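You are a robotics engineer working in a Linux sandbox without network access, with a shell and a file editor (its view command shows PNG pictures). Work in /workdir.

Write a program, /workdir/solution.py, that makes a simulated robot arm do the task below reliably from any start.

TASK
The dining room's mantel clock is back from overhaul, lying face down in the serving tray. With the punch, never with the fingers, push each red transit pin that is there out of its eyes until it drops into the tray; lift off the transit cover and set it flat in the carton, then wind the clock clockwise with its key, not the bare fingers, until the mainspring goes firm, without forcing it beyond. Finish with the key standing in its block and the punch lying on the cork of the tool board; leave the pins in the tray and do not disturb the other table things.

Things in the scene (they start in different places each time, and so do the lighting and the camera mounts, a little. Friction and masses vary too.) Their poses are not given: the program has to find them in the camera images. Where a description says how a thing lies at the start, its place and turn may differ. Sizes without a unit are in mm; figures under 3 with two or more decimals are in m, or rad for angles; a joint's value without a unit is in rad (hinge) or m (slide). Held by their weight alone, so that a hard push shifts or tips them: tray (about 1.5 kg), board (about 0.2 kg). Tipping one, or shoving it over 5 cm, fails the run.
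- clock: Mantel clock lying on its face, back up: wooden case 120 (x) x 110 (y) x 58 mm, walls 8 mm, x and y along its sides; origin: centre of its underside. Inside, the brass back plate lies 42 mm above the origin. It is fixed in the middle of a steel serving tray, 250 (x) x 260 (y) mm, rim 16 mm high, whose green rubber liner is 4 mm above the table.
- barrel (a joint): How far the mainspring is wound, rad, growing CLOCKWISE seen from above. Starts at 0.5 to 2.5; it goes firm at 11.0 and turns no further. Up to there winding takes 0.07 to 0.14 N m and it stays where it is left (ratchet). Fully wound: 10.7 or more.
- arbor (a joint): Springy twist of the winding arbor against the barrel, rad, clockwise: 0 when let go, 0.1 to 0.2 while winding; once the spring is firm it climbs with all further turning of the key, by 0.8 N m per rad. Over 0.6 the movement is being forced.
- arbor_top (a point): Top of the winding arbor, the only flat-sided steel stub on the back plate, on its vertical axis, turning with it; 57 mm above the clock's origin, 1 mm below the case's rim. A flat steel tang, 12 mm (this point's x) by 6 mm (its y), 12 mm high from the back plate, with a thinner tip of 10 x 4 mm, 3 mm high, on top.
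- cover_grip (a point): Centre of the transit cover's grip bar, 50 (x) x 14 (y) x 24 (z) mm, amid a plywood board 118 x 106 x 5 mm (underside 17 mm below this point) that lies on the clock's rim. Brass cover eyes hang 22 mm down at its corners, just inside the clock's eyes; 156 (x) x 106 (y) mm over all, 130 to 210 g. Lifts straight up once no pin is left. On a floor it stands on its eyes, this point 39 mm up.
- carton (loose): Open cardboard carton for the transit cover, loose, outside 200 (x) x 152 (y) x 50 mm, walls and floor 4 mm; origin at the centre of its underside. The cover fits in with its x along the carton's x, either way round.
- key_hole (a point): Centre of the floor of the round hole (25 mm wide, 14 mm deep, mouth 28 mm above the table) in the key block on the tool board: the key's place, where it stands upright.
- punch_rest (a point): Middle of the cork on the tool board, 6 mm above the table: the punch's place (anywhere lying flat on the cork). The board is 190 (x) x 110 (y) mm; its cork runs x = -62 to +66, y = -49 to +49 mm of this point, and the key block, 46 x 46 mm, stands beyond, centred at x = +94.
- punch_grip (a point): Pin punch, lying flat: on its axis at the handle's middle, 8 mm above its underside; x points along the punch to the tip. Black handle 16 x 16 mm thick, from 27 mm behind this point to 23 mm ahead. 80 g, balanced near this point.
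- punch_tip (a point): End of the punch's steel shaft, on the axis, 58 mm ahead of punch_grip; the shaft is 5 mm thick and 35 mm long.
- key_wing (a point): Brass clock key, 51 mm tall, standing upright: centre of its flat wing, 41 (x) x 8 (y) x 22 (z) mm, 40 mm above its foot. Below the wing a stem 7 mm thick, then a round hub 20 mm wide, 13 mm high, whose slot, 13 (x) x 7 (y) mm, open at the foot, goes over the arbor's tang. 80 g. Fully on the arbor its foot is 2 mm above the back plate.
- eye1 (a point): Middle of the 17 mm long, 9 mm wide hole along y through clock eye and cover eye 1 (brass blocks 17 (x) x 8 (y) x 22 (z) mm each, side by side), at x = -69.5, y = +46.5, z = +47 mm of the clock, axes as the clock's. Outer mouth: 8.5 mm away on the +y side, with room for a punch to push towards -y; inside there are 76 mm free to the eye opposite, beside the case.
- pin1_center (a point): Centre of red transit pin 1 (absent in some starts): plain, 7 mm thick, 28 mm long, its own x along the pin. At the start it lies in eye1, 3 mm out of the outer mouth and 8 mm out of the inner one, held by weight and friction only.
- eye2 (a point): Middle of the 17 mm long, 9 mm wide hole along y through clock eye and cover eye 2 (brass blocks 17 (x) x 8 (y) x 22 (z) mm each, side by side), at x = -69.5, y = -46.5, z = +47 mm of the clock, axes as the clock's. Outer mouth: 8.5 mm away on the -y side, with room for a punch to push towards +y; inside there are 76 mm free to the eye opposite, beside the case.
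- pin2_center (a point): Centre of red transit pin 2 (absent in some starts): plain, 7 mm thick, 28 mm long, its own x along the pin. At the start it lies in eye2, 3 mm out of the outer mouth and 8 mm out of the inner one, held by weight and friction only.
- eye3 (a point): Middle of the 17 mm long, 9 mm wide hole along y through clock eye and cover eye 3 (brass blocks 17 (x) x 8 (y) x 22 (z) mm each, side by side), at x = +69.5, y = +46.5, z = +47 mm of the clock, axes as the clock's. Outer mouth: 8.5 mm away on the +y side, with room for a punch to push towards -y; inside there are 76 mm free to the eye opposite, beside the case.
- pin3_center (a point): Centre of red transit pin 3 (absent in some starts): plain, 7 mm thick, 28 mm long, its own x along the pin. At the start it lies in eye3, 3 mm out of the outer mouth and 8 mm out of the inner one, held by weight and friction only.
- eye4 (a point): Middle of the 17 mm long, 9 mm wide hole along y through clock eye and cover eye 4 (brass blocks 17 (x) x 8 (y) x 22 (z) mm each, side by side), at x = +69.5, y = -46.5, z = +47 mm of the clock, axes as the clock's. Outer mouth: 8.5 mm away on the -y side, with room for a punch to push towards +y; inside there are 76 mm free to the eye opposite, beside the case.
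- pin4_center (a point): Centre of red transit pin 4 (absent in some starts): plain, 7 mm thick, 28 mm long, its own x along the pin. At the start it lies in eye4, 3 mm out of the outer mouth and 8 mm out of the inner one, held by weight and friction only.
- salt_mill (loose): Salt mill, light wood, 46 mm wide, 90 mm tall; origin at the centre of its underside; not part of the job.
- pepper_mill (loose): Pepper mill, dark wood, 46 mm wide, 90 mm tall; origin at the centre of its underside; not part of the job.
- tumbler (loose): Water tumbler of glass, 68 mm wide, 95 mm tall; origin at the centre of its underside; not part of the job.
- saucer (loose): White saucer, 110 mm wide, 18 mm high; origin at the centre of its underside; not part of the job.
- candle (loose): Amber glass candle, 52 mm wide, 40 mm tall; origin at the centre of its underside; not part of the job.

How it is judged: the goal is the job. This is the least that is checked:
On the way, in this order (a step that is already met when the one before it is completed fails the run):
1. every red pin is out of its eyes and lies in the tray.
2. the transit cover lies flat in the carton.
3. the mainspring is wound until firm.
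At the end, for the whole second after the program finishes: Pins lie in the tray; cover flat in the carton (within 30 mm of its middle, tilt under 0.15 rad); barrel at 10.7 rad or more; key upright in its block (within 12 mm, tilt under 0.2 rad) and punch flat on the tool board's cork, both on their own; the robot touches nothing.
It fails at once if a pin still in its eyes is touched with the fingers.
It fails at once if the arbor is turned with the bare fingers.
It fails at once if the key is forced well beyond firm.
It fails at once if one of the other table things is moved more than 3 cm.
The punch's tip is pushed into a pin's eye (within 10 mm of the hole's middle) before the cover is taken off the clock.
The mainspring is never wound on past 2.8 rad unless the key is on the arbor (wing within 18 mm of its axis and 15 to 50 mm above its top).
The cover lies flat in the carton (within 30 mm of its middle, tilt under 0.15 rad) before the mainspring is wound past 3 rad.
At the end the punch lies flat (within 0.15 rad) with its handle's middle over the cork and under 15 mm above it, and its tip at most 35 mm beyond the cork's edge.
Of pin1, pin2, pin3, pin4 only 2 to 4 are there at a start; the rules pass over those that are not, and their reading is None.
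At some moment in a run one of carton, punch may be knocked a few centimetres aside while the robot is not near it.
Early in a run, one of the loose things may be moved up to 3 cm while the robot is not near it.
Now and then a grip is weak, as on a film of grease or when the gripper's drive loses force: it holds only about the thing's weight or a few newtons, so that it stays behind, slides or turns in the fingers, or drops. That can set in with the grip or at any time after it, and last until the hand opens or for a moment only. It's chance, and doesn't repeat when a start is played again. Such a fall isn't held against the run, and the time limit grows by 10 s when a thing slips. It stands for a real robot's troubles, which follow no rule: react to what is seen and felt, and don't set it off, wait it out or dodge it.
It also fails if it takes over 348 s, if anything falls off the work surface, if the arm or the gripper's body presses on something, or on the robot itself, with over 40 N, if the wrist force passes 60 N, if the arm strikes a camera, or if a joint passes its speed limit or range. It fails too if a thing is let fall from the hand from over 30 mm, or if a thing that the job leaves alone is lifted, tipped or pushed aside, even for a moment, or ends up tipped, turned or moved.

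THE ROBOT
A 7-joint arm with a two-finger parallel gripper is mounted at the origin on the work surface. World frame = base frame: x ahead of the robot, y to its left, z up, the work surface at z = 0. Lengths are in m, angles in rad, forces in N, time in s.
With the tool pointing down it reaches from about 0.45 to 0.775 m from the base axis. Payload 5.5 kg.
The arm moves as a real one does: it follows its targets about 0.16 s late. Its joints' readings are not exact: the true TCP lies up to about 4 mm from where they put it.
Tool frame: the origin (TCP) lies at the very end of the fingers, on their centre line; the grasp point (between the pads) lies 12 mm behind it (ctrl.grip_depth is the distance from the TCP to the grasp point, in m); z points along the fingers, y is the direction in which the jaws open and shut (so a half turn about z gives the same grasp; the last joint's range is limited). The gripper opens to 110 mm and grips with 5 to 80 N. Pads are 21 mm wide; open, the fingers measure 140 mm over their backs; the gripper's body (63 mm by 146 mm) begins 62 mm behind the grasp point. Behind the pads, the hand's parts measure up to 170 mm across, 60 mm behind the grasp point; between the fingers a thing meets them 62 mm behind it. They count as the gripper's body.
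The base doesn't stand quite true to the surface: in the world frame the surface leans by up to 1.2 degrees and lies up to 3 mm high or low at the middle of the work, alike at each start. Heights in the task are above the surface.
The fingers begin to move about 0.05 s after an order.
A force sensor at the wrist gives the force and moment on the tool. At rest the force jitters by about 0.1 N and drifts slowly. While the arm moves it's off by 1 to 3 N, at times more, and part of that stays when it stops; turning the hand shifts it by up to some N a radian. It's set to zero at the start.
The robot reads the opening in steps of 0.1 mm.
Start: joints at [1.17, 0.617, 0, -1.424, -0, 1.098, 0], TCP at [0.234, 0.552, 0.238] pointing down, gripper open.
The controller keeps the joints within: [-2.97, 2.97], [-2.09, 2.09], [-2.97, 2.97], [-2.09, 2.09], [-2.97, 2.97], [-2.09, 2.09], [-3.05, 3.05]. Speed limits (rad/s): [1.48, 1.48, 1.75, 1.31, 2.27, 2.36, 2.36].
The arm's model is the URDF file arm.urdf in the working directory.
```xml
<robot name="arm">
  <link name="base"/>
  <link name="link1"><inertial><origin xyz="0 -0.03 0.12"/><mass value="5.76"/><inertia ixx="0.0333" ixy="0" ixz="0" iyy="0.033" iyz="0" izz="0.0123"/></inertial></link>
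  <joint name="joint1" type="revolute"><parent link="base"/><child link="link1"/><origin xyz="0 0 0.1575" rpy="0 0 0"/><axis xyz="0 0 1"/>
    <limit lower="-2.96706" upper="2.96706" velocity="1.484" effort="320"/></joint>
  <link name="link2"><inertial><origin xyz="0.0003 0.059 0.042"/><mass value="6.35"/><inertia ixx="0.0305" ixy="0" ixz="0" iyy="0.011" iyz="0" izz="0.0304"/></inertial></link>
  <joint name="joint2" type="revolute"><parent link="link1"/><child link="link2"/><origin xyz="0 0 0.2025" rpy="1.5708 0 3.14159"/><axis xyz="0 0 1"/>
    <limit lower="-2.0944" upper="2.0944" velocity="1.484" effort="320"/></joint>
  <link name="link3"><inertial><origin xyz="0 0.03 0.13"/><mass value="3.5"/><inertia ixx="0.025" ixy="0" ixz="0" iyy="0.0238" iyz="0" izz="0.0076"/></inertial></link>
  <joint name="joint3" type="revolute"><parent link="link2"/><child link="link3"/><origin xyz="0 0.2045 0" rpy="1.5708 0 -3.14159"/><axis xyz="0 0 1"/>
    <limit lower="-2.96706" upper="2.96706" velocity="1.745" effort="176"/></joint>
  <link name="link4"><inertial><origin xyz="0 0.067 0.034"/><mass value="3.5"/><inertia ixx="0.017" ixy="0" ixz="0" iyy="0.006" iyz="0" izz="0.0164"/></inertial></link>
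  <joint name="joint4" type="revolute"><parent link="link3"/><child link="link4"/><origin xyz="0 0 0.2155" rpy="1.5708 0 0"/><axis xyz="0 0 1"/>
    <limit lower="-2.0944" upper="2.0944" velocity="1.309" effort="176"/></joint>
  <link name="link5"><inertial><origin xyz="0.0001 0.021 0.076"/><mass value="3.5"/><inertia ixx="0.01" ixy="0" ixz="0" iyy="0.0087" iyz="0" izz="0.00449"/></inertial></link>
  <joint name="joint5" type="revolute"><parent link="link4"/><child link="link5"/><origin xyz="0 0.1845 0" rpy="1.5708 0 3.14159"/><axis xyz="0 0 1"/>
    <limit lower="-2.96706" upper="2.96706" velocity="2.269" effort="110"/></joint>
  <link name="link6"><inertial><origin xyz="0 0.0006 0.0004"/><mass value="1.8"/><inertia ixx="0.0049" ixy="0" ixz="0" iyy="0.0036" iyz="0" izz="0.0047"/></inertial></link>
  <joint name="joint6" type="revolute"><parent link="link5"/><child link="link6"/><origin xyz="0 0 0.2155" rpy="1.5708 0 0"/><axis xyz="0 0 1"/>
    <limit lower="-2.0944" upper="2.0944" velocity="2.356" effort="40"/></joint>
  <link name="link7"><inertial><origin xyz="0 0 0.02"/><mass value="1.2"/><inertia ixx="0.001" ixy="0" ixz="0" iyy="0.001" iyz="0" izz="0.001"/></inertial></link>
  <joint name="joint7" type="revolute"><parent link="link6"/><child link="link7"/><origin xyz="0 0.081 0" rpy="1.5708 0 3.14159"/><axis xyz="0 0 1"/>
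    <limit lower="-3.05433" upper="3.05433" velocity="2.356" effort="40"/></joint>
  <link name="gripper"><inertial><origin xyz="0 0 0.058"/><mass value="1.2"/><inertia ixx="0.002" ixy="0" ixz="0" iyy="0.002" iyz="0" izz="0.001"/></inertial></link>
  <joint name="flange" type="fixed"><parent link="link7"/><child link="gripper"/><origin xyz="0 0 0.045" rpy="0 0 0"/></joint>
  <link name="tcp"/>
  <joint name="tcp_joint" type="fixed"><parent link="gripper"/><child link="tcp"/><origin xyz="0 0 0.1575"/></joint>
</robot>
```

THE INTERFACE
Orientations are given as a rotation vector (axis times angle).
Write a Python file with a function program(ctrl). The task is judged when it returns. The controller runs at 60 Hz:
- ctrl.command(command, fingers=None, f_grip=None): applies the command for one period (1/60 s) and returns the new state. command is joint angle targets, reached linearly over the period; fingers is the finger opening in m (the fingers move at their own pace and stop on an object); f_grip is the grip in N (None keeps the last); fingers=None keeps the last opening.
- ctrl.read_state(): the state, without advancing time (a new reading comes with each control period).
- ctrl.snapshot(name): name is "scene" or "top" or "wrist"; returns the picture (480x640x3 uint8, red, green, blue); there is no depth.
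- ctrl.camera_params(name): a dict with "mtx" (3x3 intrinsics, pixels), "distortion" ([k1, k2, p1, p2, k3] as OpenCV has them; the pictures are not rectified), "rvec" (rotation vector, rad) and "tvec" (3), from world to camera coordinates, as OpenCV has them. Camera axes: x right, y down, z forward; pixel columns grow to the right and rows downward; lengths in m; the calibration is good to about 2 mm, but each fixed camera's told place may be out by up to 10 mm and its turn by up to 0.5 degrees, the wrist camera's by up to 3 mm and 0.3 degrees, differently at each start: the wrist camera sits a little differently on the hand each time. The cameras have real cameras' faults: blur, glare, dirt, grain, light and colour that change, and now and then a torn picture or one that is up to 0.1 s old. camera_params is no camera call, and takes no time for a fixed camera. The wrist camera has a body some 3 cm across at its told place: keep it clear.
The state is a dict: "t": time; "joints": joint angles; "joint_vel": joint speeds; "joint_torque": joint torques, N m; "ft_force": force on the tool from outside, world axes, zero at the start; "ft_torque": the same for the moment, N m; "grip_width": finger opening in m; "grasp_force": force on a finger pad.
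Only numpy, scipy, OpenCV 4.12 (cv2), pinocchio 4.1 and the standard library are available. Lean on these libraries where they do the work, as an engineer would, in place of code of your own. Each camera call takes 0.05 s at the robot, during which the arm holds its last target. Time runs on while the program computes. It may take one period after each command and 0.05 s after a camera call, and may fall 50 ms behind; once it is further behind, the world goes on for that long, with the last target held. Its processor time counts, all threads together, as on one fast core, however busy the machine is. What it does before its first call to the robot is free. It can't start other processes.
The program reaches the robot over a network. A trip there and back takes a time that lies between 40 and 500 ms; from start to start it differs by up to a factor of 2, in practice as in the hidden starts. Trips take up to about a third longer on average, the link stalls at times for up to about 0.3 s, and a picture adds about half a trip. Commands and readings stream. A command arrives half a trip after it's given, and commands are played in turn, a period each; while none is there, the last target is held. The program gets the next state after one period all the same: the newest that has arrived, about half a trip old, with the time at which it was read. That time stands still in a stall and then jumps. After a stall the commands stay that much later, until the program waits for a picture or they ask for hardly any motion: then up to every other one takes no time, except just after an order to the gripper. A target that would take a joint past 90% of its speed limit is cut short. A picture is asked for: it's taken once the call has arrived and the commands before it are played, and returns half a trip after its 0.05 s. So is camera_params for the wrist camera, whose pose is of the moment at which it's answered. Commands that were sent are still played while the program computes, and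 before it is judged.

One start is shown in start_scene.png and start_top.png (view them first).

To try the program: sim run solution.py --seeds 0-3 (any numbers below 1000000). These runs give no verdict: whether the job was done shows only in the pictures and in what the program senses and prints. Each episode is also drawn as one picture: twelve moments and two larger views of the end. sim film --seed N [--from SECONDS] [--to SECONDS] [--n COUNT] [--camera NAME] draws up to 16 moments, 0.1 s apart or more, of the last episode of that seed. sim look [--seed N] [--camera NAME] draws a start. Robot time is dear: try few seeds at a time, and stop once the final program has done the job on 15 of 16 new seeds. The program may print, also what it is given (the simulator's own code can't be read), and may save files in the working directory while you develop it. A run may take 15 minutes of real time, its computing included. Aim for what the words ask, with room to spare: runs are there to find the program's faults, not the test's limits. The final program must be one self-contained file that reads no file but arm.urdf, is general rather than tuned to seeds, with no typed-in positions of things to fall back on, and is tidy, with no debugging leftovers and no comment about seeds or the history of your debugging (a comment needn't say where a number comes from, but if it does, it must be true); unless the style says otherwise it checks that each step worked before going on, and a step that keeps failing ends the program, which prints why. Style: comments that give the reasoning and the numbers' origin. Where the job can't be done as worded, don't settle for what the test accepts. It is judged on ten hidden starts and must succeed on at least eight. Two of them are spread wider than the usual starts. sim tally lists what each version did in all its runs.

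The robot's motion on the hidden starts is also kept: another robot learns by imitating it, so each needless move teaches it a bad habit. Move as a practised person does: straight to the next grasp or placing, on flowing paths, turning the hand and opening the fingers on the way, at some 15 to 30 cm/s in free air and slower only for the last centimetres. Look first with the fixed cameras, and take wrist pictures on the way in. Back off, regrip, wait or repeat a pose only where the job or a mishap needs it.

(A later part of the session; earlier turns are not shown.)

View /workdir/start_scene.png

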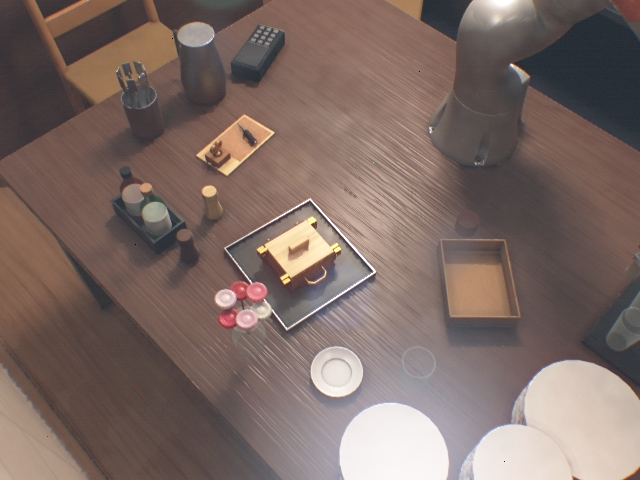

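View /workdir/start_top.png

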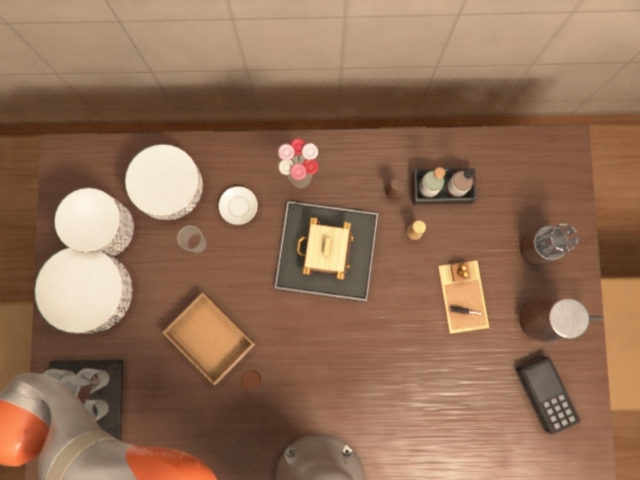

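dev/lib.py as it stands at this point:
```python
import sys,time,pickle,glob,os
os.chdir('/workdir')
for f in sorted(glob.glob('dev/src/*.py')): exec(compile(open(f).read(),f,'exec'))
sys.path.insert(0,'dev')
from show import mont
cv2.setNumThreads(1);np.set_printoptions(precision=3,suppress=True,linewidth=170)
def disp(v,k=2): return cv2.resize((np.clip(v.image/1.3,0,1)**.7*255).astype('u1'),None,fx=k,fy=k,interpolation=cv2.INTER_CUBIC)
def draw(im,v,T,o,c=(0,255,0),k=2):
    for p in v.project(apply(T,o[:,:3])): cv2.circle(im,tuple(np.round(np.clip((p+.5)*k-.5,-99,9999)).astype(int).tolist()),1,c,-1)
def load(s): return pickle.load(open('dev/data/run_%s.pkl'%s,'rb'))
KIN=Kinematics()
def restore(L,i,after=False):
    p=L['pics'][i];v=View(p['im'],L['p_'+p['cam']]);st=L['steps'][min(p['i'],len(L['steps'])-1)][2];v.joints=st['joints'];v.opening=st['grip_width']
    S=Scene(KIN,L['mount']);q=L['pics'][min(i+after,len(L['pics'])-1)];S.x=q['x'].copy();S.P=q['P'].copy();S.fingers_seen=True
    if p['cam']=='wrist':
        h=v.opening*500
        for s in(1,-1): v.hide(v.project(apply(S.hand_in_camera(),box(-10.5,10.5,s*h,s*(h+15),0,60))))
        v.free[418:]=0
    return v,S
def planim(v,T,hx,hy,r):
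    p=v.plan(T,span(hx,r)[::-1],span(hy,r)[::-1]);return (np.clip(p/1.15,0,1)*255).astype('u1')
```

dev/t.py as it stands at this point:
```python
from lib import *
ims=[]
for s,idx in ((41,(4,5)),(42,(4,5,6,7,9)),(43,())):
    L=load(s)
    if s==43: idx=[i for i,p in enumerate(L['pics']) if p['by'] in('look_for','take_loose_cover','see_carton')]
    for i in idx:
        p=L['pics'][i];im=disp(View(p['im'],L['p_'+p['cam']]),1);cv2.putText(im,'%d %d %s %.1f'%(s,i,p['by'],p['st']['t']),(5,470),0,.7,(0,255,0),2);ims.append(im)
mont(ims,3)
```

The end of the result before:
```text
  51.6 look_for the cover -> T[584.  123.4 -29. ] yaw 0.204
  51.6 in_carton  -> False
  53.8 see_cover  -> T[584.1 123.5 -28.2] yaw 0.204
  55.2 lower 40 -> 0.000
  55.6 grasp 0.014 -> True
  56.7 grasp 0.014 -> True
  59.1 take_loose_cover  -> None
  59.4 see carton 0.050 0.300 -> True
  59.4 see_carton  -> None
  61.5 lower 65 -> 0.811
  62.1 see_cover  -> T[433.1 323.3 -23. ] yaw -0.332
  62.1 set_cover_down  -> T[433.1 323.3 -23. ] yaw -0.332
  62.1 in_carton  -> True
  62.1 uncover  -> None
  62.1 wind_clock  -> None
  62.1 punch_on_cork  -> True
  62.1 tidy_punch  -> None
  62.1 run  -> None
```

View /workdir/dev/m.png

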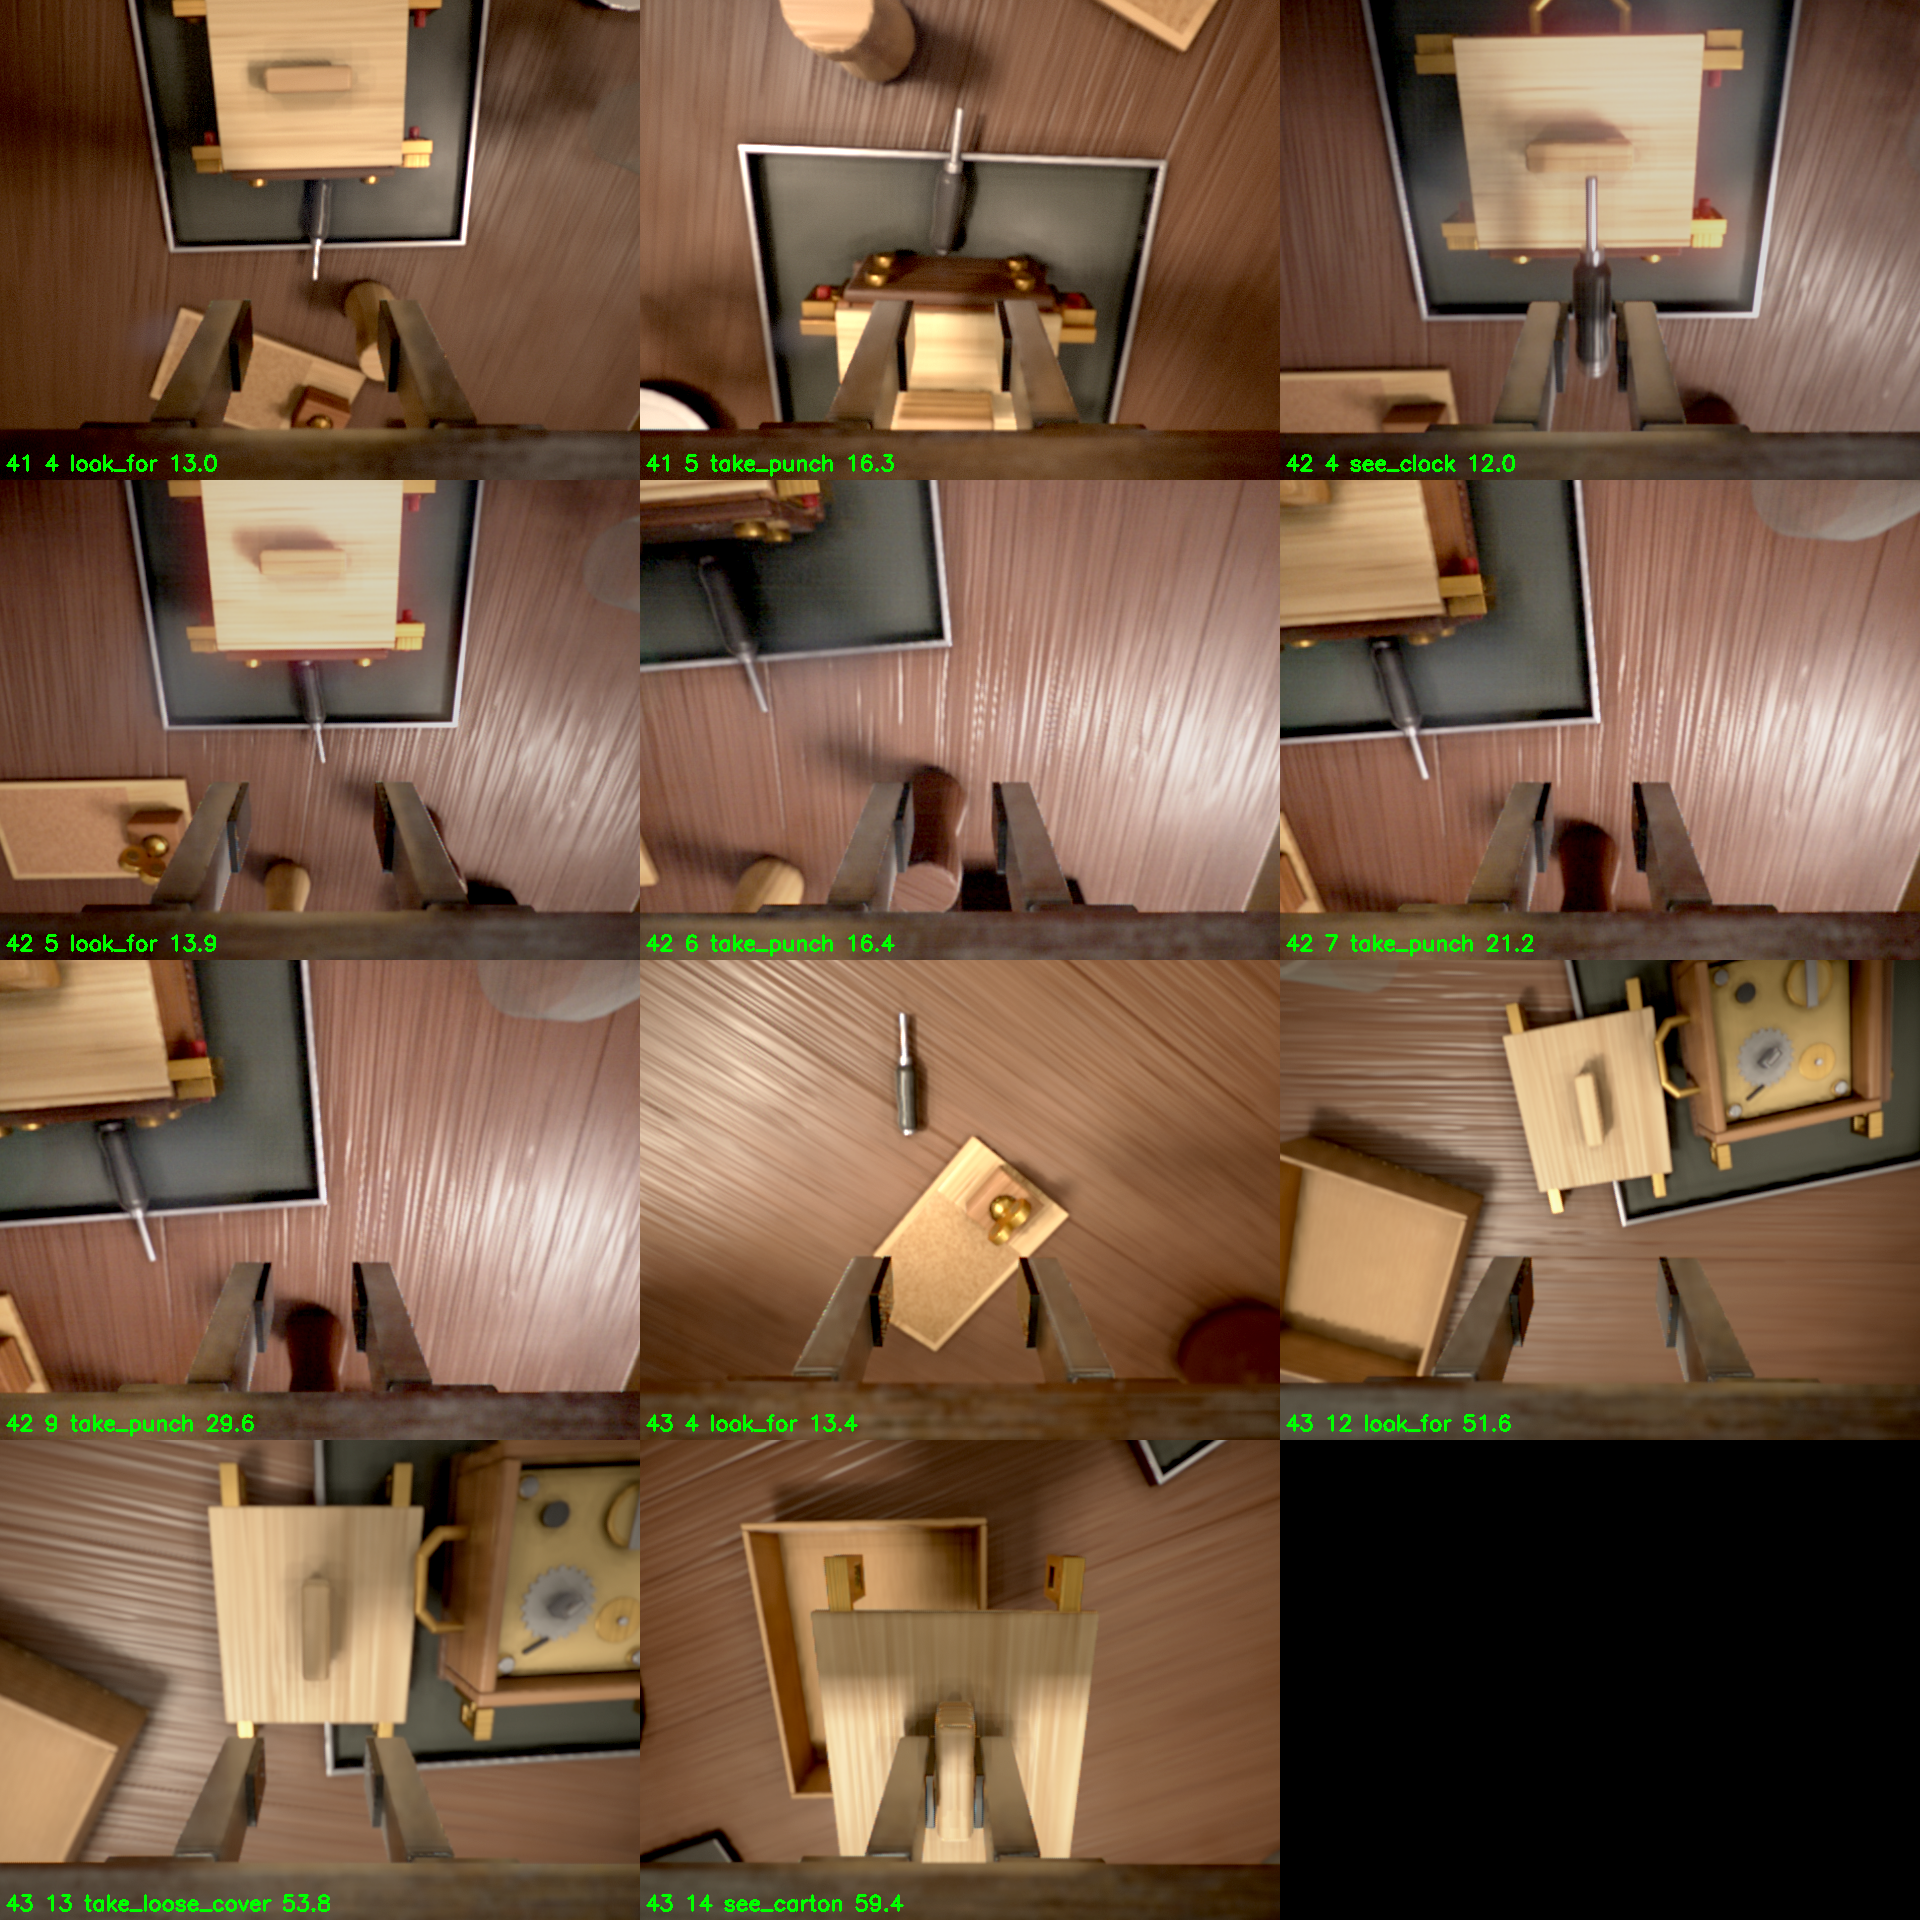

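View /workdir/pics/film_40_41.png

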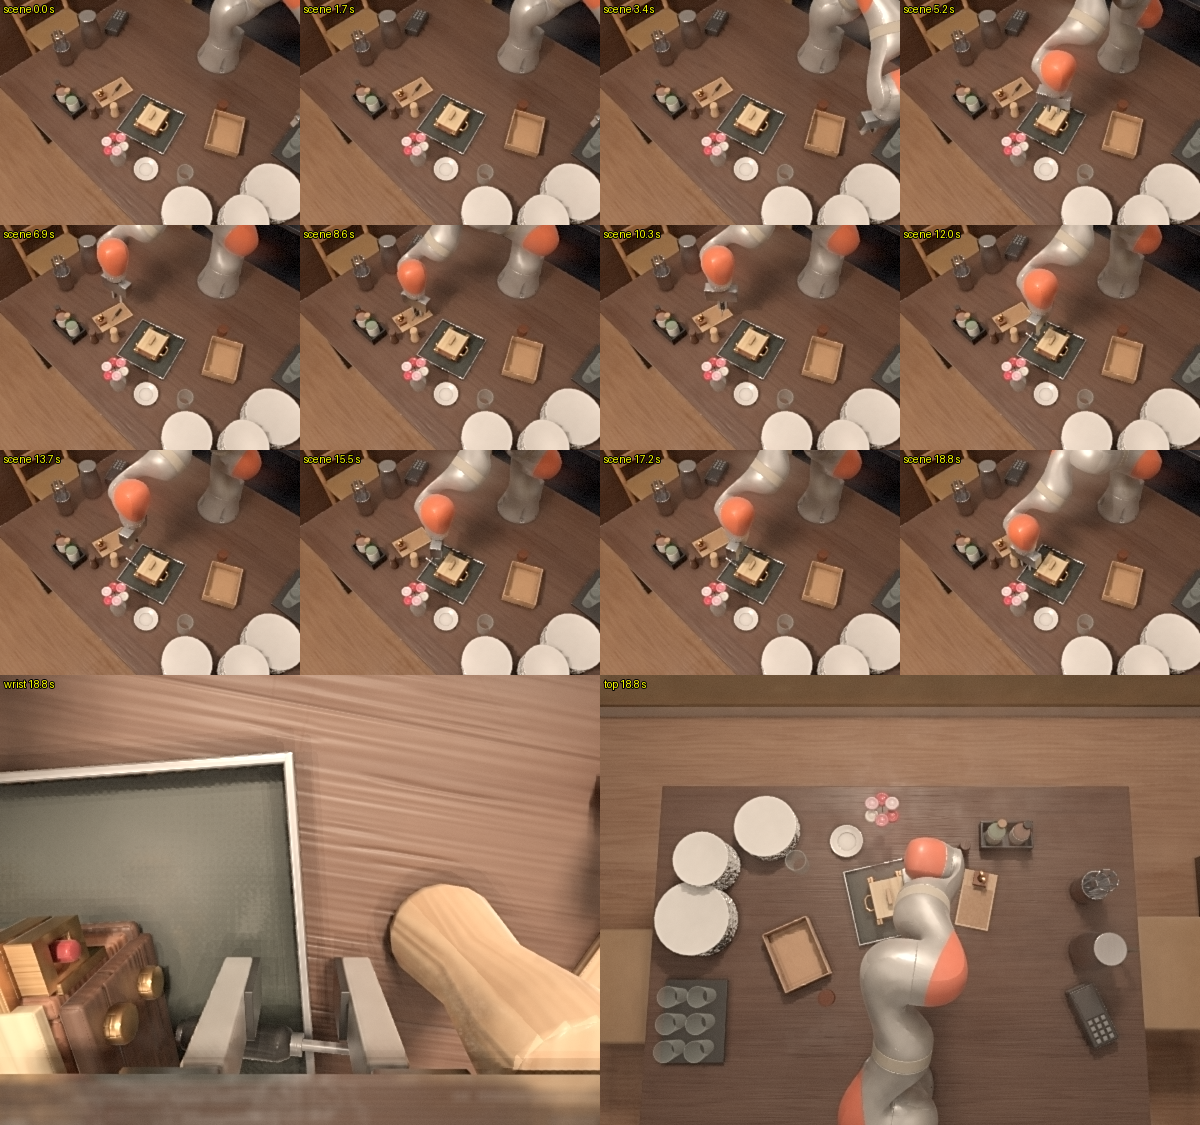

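```bash
cd /workdir/dev; cat > t.py <<'E'
from lib import *
L=load(9);ims=[]
for s in range(40):
    vs=[View(cv2.imread('dev/looks/%s_%d.png'%(c,s))[:480,:640,::-1].copy(),L['p_'+c]) for c in('top','scene')];top=vs[0]
    c=locate(vs,TRAY_PATTERN,HALF_TURN);k=locate(vs,CARTON_PATTERN,HALF_TURN,[c]);b=locate(vs,BOARD_PATTERN,HALF_TURN,[c,k])
    near=span(.07,.002);P=at(b,z=6)@match(top,top.told@at(b,z=6),PUNCH_PATTERN,near,near,FULL_TURN)[0]
    im=disp(top,2);px=top.project(apply(top.told@P,MM*np.array([[-32,-80,84],[32,-80,84],[32,80,84],[-32,80,84]])))*2
    cv2.polylines(im,[px.astype(np.int32)],True,(0,255,0),1);u,v=px.mean(0).astype(int);im=cv2.copyMakeBorder(im,120,120,120,120,0);ims.append(im[v:v+240,u:u+240].copy())
mont(ims,8)
E
python3 t.py
```

View /workdir/dev/m.png

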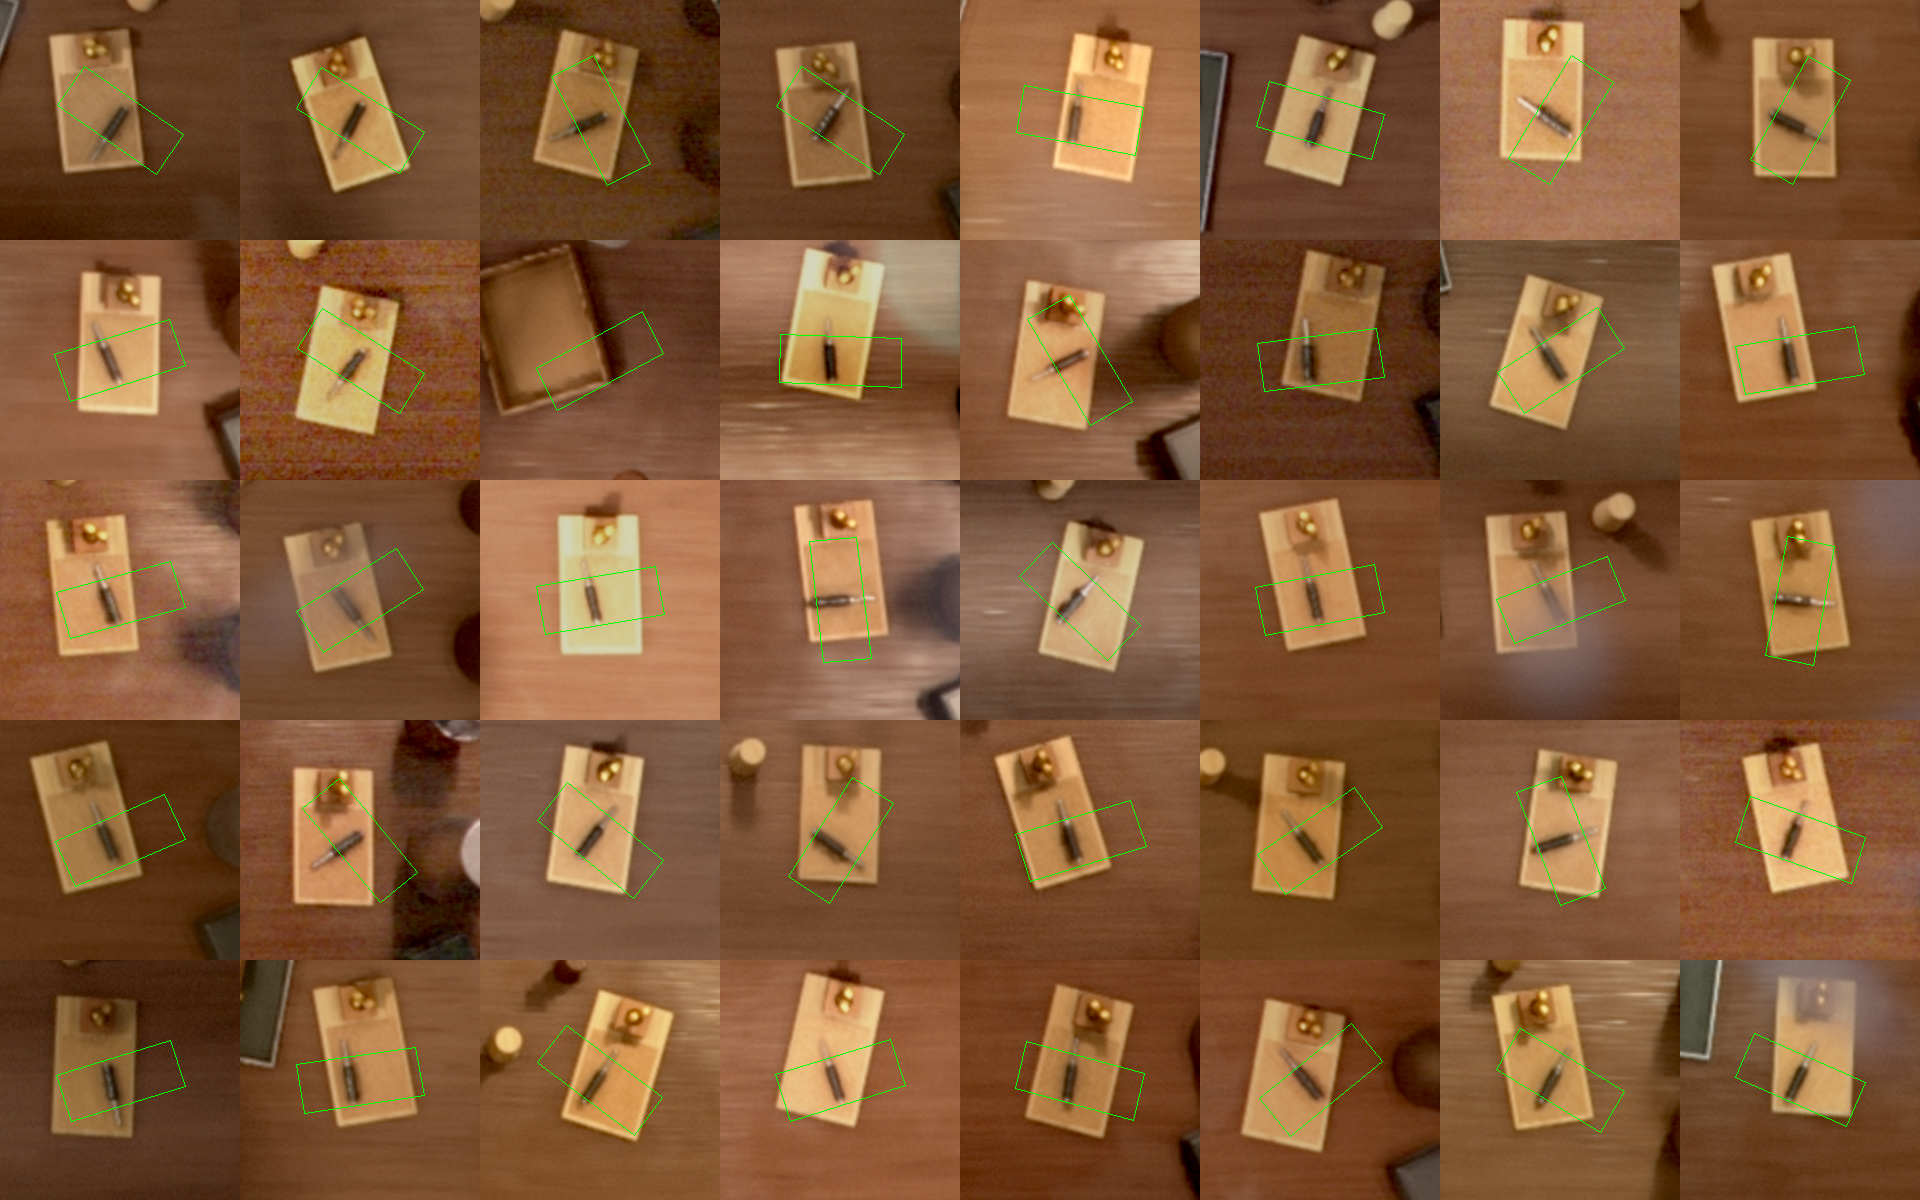

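```bash
cd /workdir/dev; cat > t.py <<'E'
from lib import *
L=load(9)
def sc(vs,pat,T):
    near=span(.024,.004);return [round(match(v,v.told@T,pat,near,near,HALF_TURN)[1],2) for v in vs]
for s in range(40):
    vs=[View(cv2.imread('dev/looks/%s_%d.png'%(c,s))[:480,:640,::-1].copy(),L['p_'+c]) for c in('top','scene')];top=vs[0]
    if os.path.exists('dev/data/start_%d.pkl'%s): d=pickle.load(open('dev/data/start_%d.pkl'%s,'rb'));vs=[View(*d[c]) for c in('top','scene')]
    c=locate(vs,TRAY_PATTERN,HALF_TURN);k=locate(vs,CARTON_PATTERN,HALF_TURN,[c]);b=locate(vs,BOARD_PATTERN,HALF_TURN,[c,k])
    if k[1,3]<0: k,b=b,k;print('SWAP')
    o=locate(vs,TRAY_PATTERN,HALF_TURN,[c]);k2=locate(vs,CARTON_PATTERN,HALF_TURN,[c,k,b]);b2=locate(vs,BOARD_PATTERN,HALF_TURN,[c,k,b])
    print(s,'tray',sc(vs,TRAY_PATTERN,c),sc(vs,TRAY_PATTERN,o),'carton',sc(vs,CARTON_PATTERN,k),'@b',sc(vs,CARTON_PATTERN,b),'@o',sc(vs,CARTON_PATTERN,k2),'board',sc(vs,BOARD_PATTERN,b),'@k',sc(vs,BOARD_PATTERN,k),'@o',sc(vs,BOARD_PATTERN,b2))
E
python3 t.py
```

```text
0 tray [0.85, 0.81] [0.61, 0.53] carton [0.79, 0.72] @b [0.62, 0.52] @o [0.26, 0.28] board [0.82, 0.73] @k [0.84, 0.62] @o [0.4, 0.59]
1 tray [0.88, 0.76] [0.63, 0.59] carton [0.78, 0.6] @b [0.65, 0.55] @o [0.38, 0.34] board [0.87, 0.75] @k [0.81, 0.74] @o [0.34, 0.33]
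2 tray [0.89, 0.78] [0.64, 0.58] carton [0.7, 0.74] @b [0.63, 0.46] @o [0.37, 0.31] board [0.84, 0.8] @k [0.82, 0.7] @o [0.49, 0.34]
3 tray [0.84, 0.76] [0.67, 0.53] carton [0.68, 0.7] @b [0.58, 0.49] @o [0.36, 0.26] board [0.77, 0.74] @k [0.57, 0.59] @o [0.39, 0.38]
4 tray [0.88, 0.47] [0.59, 0.43] carton [0.77, 0.51] @b [0.59, 0.47] @o [0.62, 0.21] board [0.79, 0.66] @k [0.66, 0.62] @o [0.59, 0.26]
5 tray [0.81, 0.75] [0.57, 0.56] carton [0.72, 0.67] @b [0.63, 0.57] @o [0.36, 0.29] board [0.88, 0.81] @k [0.68, 0.71] @o [0.4, 0.28]
6 tray [0.89, 0.71] [0.6, 0.55] carton [0.73, 0.52] @b [0.59, 0.45] @o [0.41, 0.35] board [0.81, 0.66] @k [0.71, 0.65] @o [0.49, 0.34]
7 tray [0.85, 0.75] [0.68, 0.49] carton [0.72, 0.66] @b [0.59, 0.33] @o [0.47, 0.2] board [0.77, 0.45] @k [0.67, 0.48] @o [0.5, 0.13]
8 tray [0.89, 0.49] [0.51, 0.33] carton [0.74, 0.52] @b [0.6, 0.3] @o [0.43, 0.31] board [0.83, 0.49] @k [0.7, 0.58] @o [0.44, 0.21]
9 tray [0.75, 0.83] [0.59, 0.55] carton [0.77, 0.64] @b [0.62, 0.56] @o [0.38, 0.36] board [0.88, 0.82] @k [0.7, 0.7] @o [0.36, 0.32]
10 tray [0.9, 0.8] [0.61, 0.6] carton [0.71, 0.6] @b [0.64, 0.56] @o [0.32, 0.18] board [0.89, 0.82] @k [0.65, 0.56] @o [0.4, 0.35]
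11 tray [0.7, 0.65] [0.56, 0.63] carton [0.83, 0.69] @b [0.49, 0.49] @o [0.49, 0.35] board [0.76, 0.66] @k [0.63, 0.73] @o [0.48, 0.27]
12 tray [0.88, 0.78] [0.56, 0.47] carton [0.75, 0.67] @b [0.59, 0.34] @o [0.39, 0.32] board [0.79, 0.66] @k [0.67, 0.53] @o [0.42, 0.33]
13 tray [0.9, 0.77] [0.64, 0.59] carton [0.66, 0.72] @b [0.6, 0.56] @o [0.37, 0.31] board [0.81, 0.73] @k [0.81, 0.68] @o [0.55, 0.13]
14 tray [0.84, 0.61] [0.68, 0.49] carton [0.72, 0.65] @b [0.61, 0.54] @o [0.5, 0.19] board [0.84, 0.73] @k [0.84, 0.45] @o [0.57, 0.09]
15 tray [0.86, 0.69] [0.61, 0.58] carton [0.78, 0.67] @b [0.6, 0.55] @o [0.55, 0.26] board [0.81, 0.67] @k [0.72, 0.51] @o [0.51, 0.32]
16 tray [0.87, 0.67] [0.6, 0.72] carton [0.83, 0.58] @b [0.58, 0.32] @o [0.42, 0.25] board [0.79, 0.39] @k [0.63, 0.6] @o [0.51, 0.33]
17 tray [0.9, 0.67] [0.66, 0.51] carton [0.71, 0.62] @b [0.54, 0.47] @o [0.4, 0.33] board [0.78, 0.75] @k [0.63, 0.84] @o [0.44, 0.38]
18 tray [0.5, 0.71] [0.18, 0.39] carton [0.47, 0.48] @b [0.24, 0.53] @o [0.48, 0.31] board [0.75, 0.77] @k [0.71, 0.73] @o [0.45, 0.28]
19 tray [0.89, 0.71] [0.61, 0.6] carton [0.77, 0.67] @b [0.6, 0.38] @o [0.52, 0.21] board [0.82, 0.63] @k [0.73, 0.68] @o [0.48, 0.38]
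20 tray [0.78, 0.42] [0.56, 0.5] carton [0.81, 0.57] @b [0.63, 0.45] @o [0.47, 0.28] board [0.81, 0.55] @k [0.64, 0.42] @o [0.41, 0.26]
21 tray [0.79, 0.82] [0.59, 0.61] carton [0.75, 0.78] @b [0.63, 0.62] @o [0.38, 0.43] board [0.9, 0.87] @k [0.76, 0.69] @o [0.42, 0.39]
22 tray [0.79, 0.77] [0.61, 0.47] carton [0.63, 0.75] @b [0.45, 0.56] @o [0.56, 0.22] board [0.64, 0.77] @k [0.83, 0.64] @o [0.49, 0.28]
23 tray [0.87, 0.8] [0.64, 0.45] carton [0.8, 0.72] @b [0.61, 0.39] @o [0.43, 0.34] board [0.85, 0.77] @k [0.66, 0.71] @o [0.45, 0.41]
24 tray [0.88, 0.79] [0.6, 0.5] carton [0.76, 0.72] @b [0.63, 0.4] @o [0.35, 0.18] board [0.84, 0.73] @k [0.84, 0.6] @o [0.52, 0.28]
25 tray [0.87, 0.77] [0.63, 0.6] carton [0.8, 0.7] @b [0.62, 0.29] @o [0.56, 0.44] board [0.82, 0.53] @k [0.8, 0.51] @o [0.52, 0.37]
26 tray [0.9, 0.51] [0.59, 0.47] carton [0.82, 0.61] @b [0.62, 0.36] @o [0.4, 0.33] board [0.89, 0.63] @k [0.69, 0.48] @o [0.46, 0.27]
27 tray [0.88, 0.27] [0.68, 0.31] carton [0.73, 0.57] @b [0.58, 0.23] @o [0.39, 0.45] board [0.82, 0.39] @k [0.64, 0.5] @o [0.66, 0.08]
28 tray [0.91, 0.72] [0.61, 0.48] carton [0.72, 0.69] @b [0.54, 0.51] @o [0.48, 0.35] board [0.78, 0.75] @k [0.69, 0.59] @o [0.5, 0.25]
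29 tray [0.88, 0.52] [0.62, 0.41] carton [0.73, 0.64] @b [0.63, 0.08] @o [0.48, 0.4] board [0.84, 0.24] @k [0.63, 0.62] @o [0.53, 0.48]
30 tray [0.89, 0.79] [0.59, 0.59] carton [0.75, 0.63] @b [0.6, 0.41] @o [0.41, 0.33] board [0.78, 0.67] @k [0.58, 0.72] @o [0.45, 0.28]
31 tray [0.89, 0.5] [0.58, 0.53] carton [0.77, 0.64] @b [0.61, 0.3] @o [0.51, 0.34] board [0.87, 0.46] @k [0.63, 0.55] @o [0.51, 0.29]
32 tray [0.87, 0.75] [0.65, 0.53] carton [0.69, 0.75] @b [0.61, 0.53] @o [0.46, 0.1] board [0.8, 0.7] @k [0.8, 0.66] @o [0.51, 0.26]
33 tray [0.91, 0.68] [0.56, 0.42] carton [0.81, 0.52] @b [0.62, 0.38] @o [0.35, 0.24] board [0.78, 0.38] @k [0.64, 0.26] @o [0.44, 0.31]
34 tray [0.89, 0.67] [0.66, 0.56] carton [0.79, 0.68] @b [0.6, 0.56] @o [0.57, 0.17] board [0.83, 0.76] @k [0.67, 0.5] @o [0.5, 0.11]
35 tray [0.87, 0.5] [0.58, 0.51] carton [0.78, 0.63] @b [0.64, 0.5] @o [0.53, 0.35] board [0.87, 0.75] @k [0.64, 0.59] @o [0.53, 0.34]
36 tray [0.88, 0.77] [0.64, 0.56] carton [0.77, 0.63] @b [0.58, 0.32] @o [0.57, 0.21] board [0.85, 0.49] @k [0.64, 0.59] @o [0.51, 0.24]
37 tray [0.77, 0.78] [0.58, 0.55] carton [0.71, 0.7] @b [0.61, 0.27] @o [0.33, 0.39] board [0.82, 0.39] @k [0.82, 0.62] @o [0.38, 0.34]
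38 tray [0.88, 0.68] [0.64, 0.53] carton [0.74, 0.54] @b [0.59, 0.37] @o [0.56, 0.32] board [0.79, 0.52] @k [0.79, 0.37] @o [0.5, 0.39]
39 tray [0.83, 0.73] [0.58, 0.52] carton [0.81, 0.6] @b [0.54, 0.43] @o [0.5, 0.29] board [0.75, 0.68] @k [0.67, 0.74] @o [0.52, 0.17]
```

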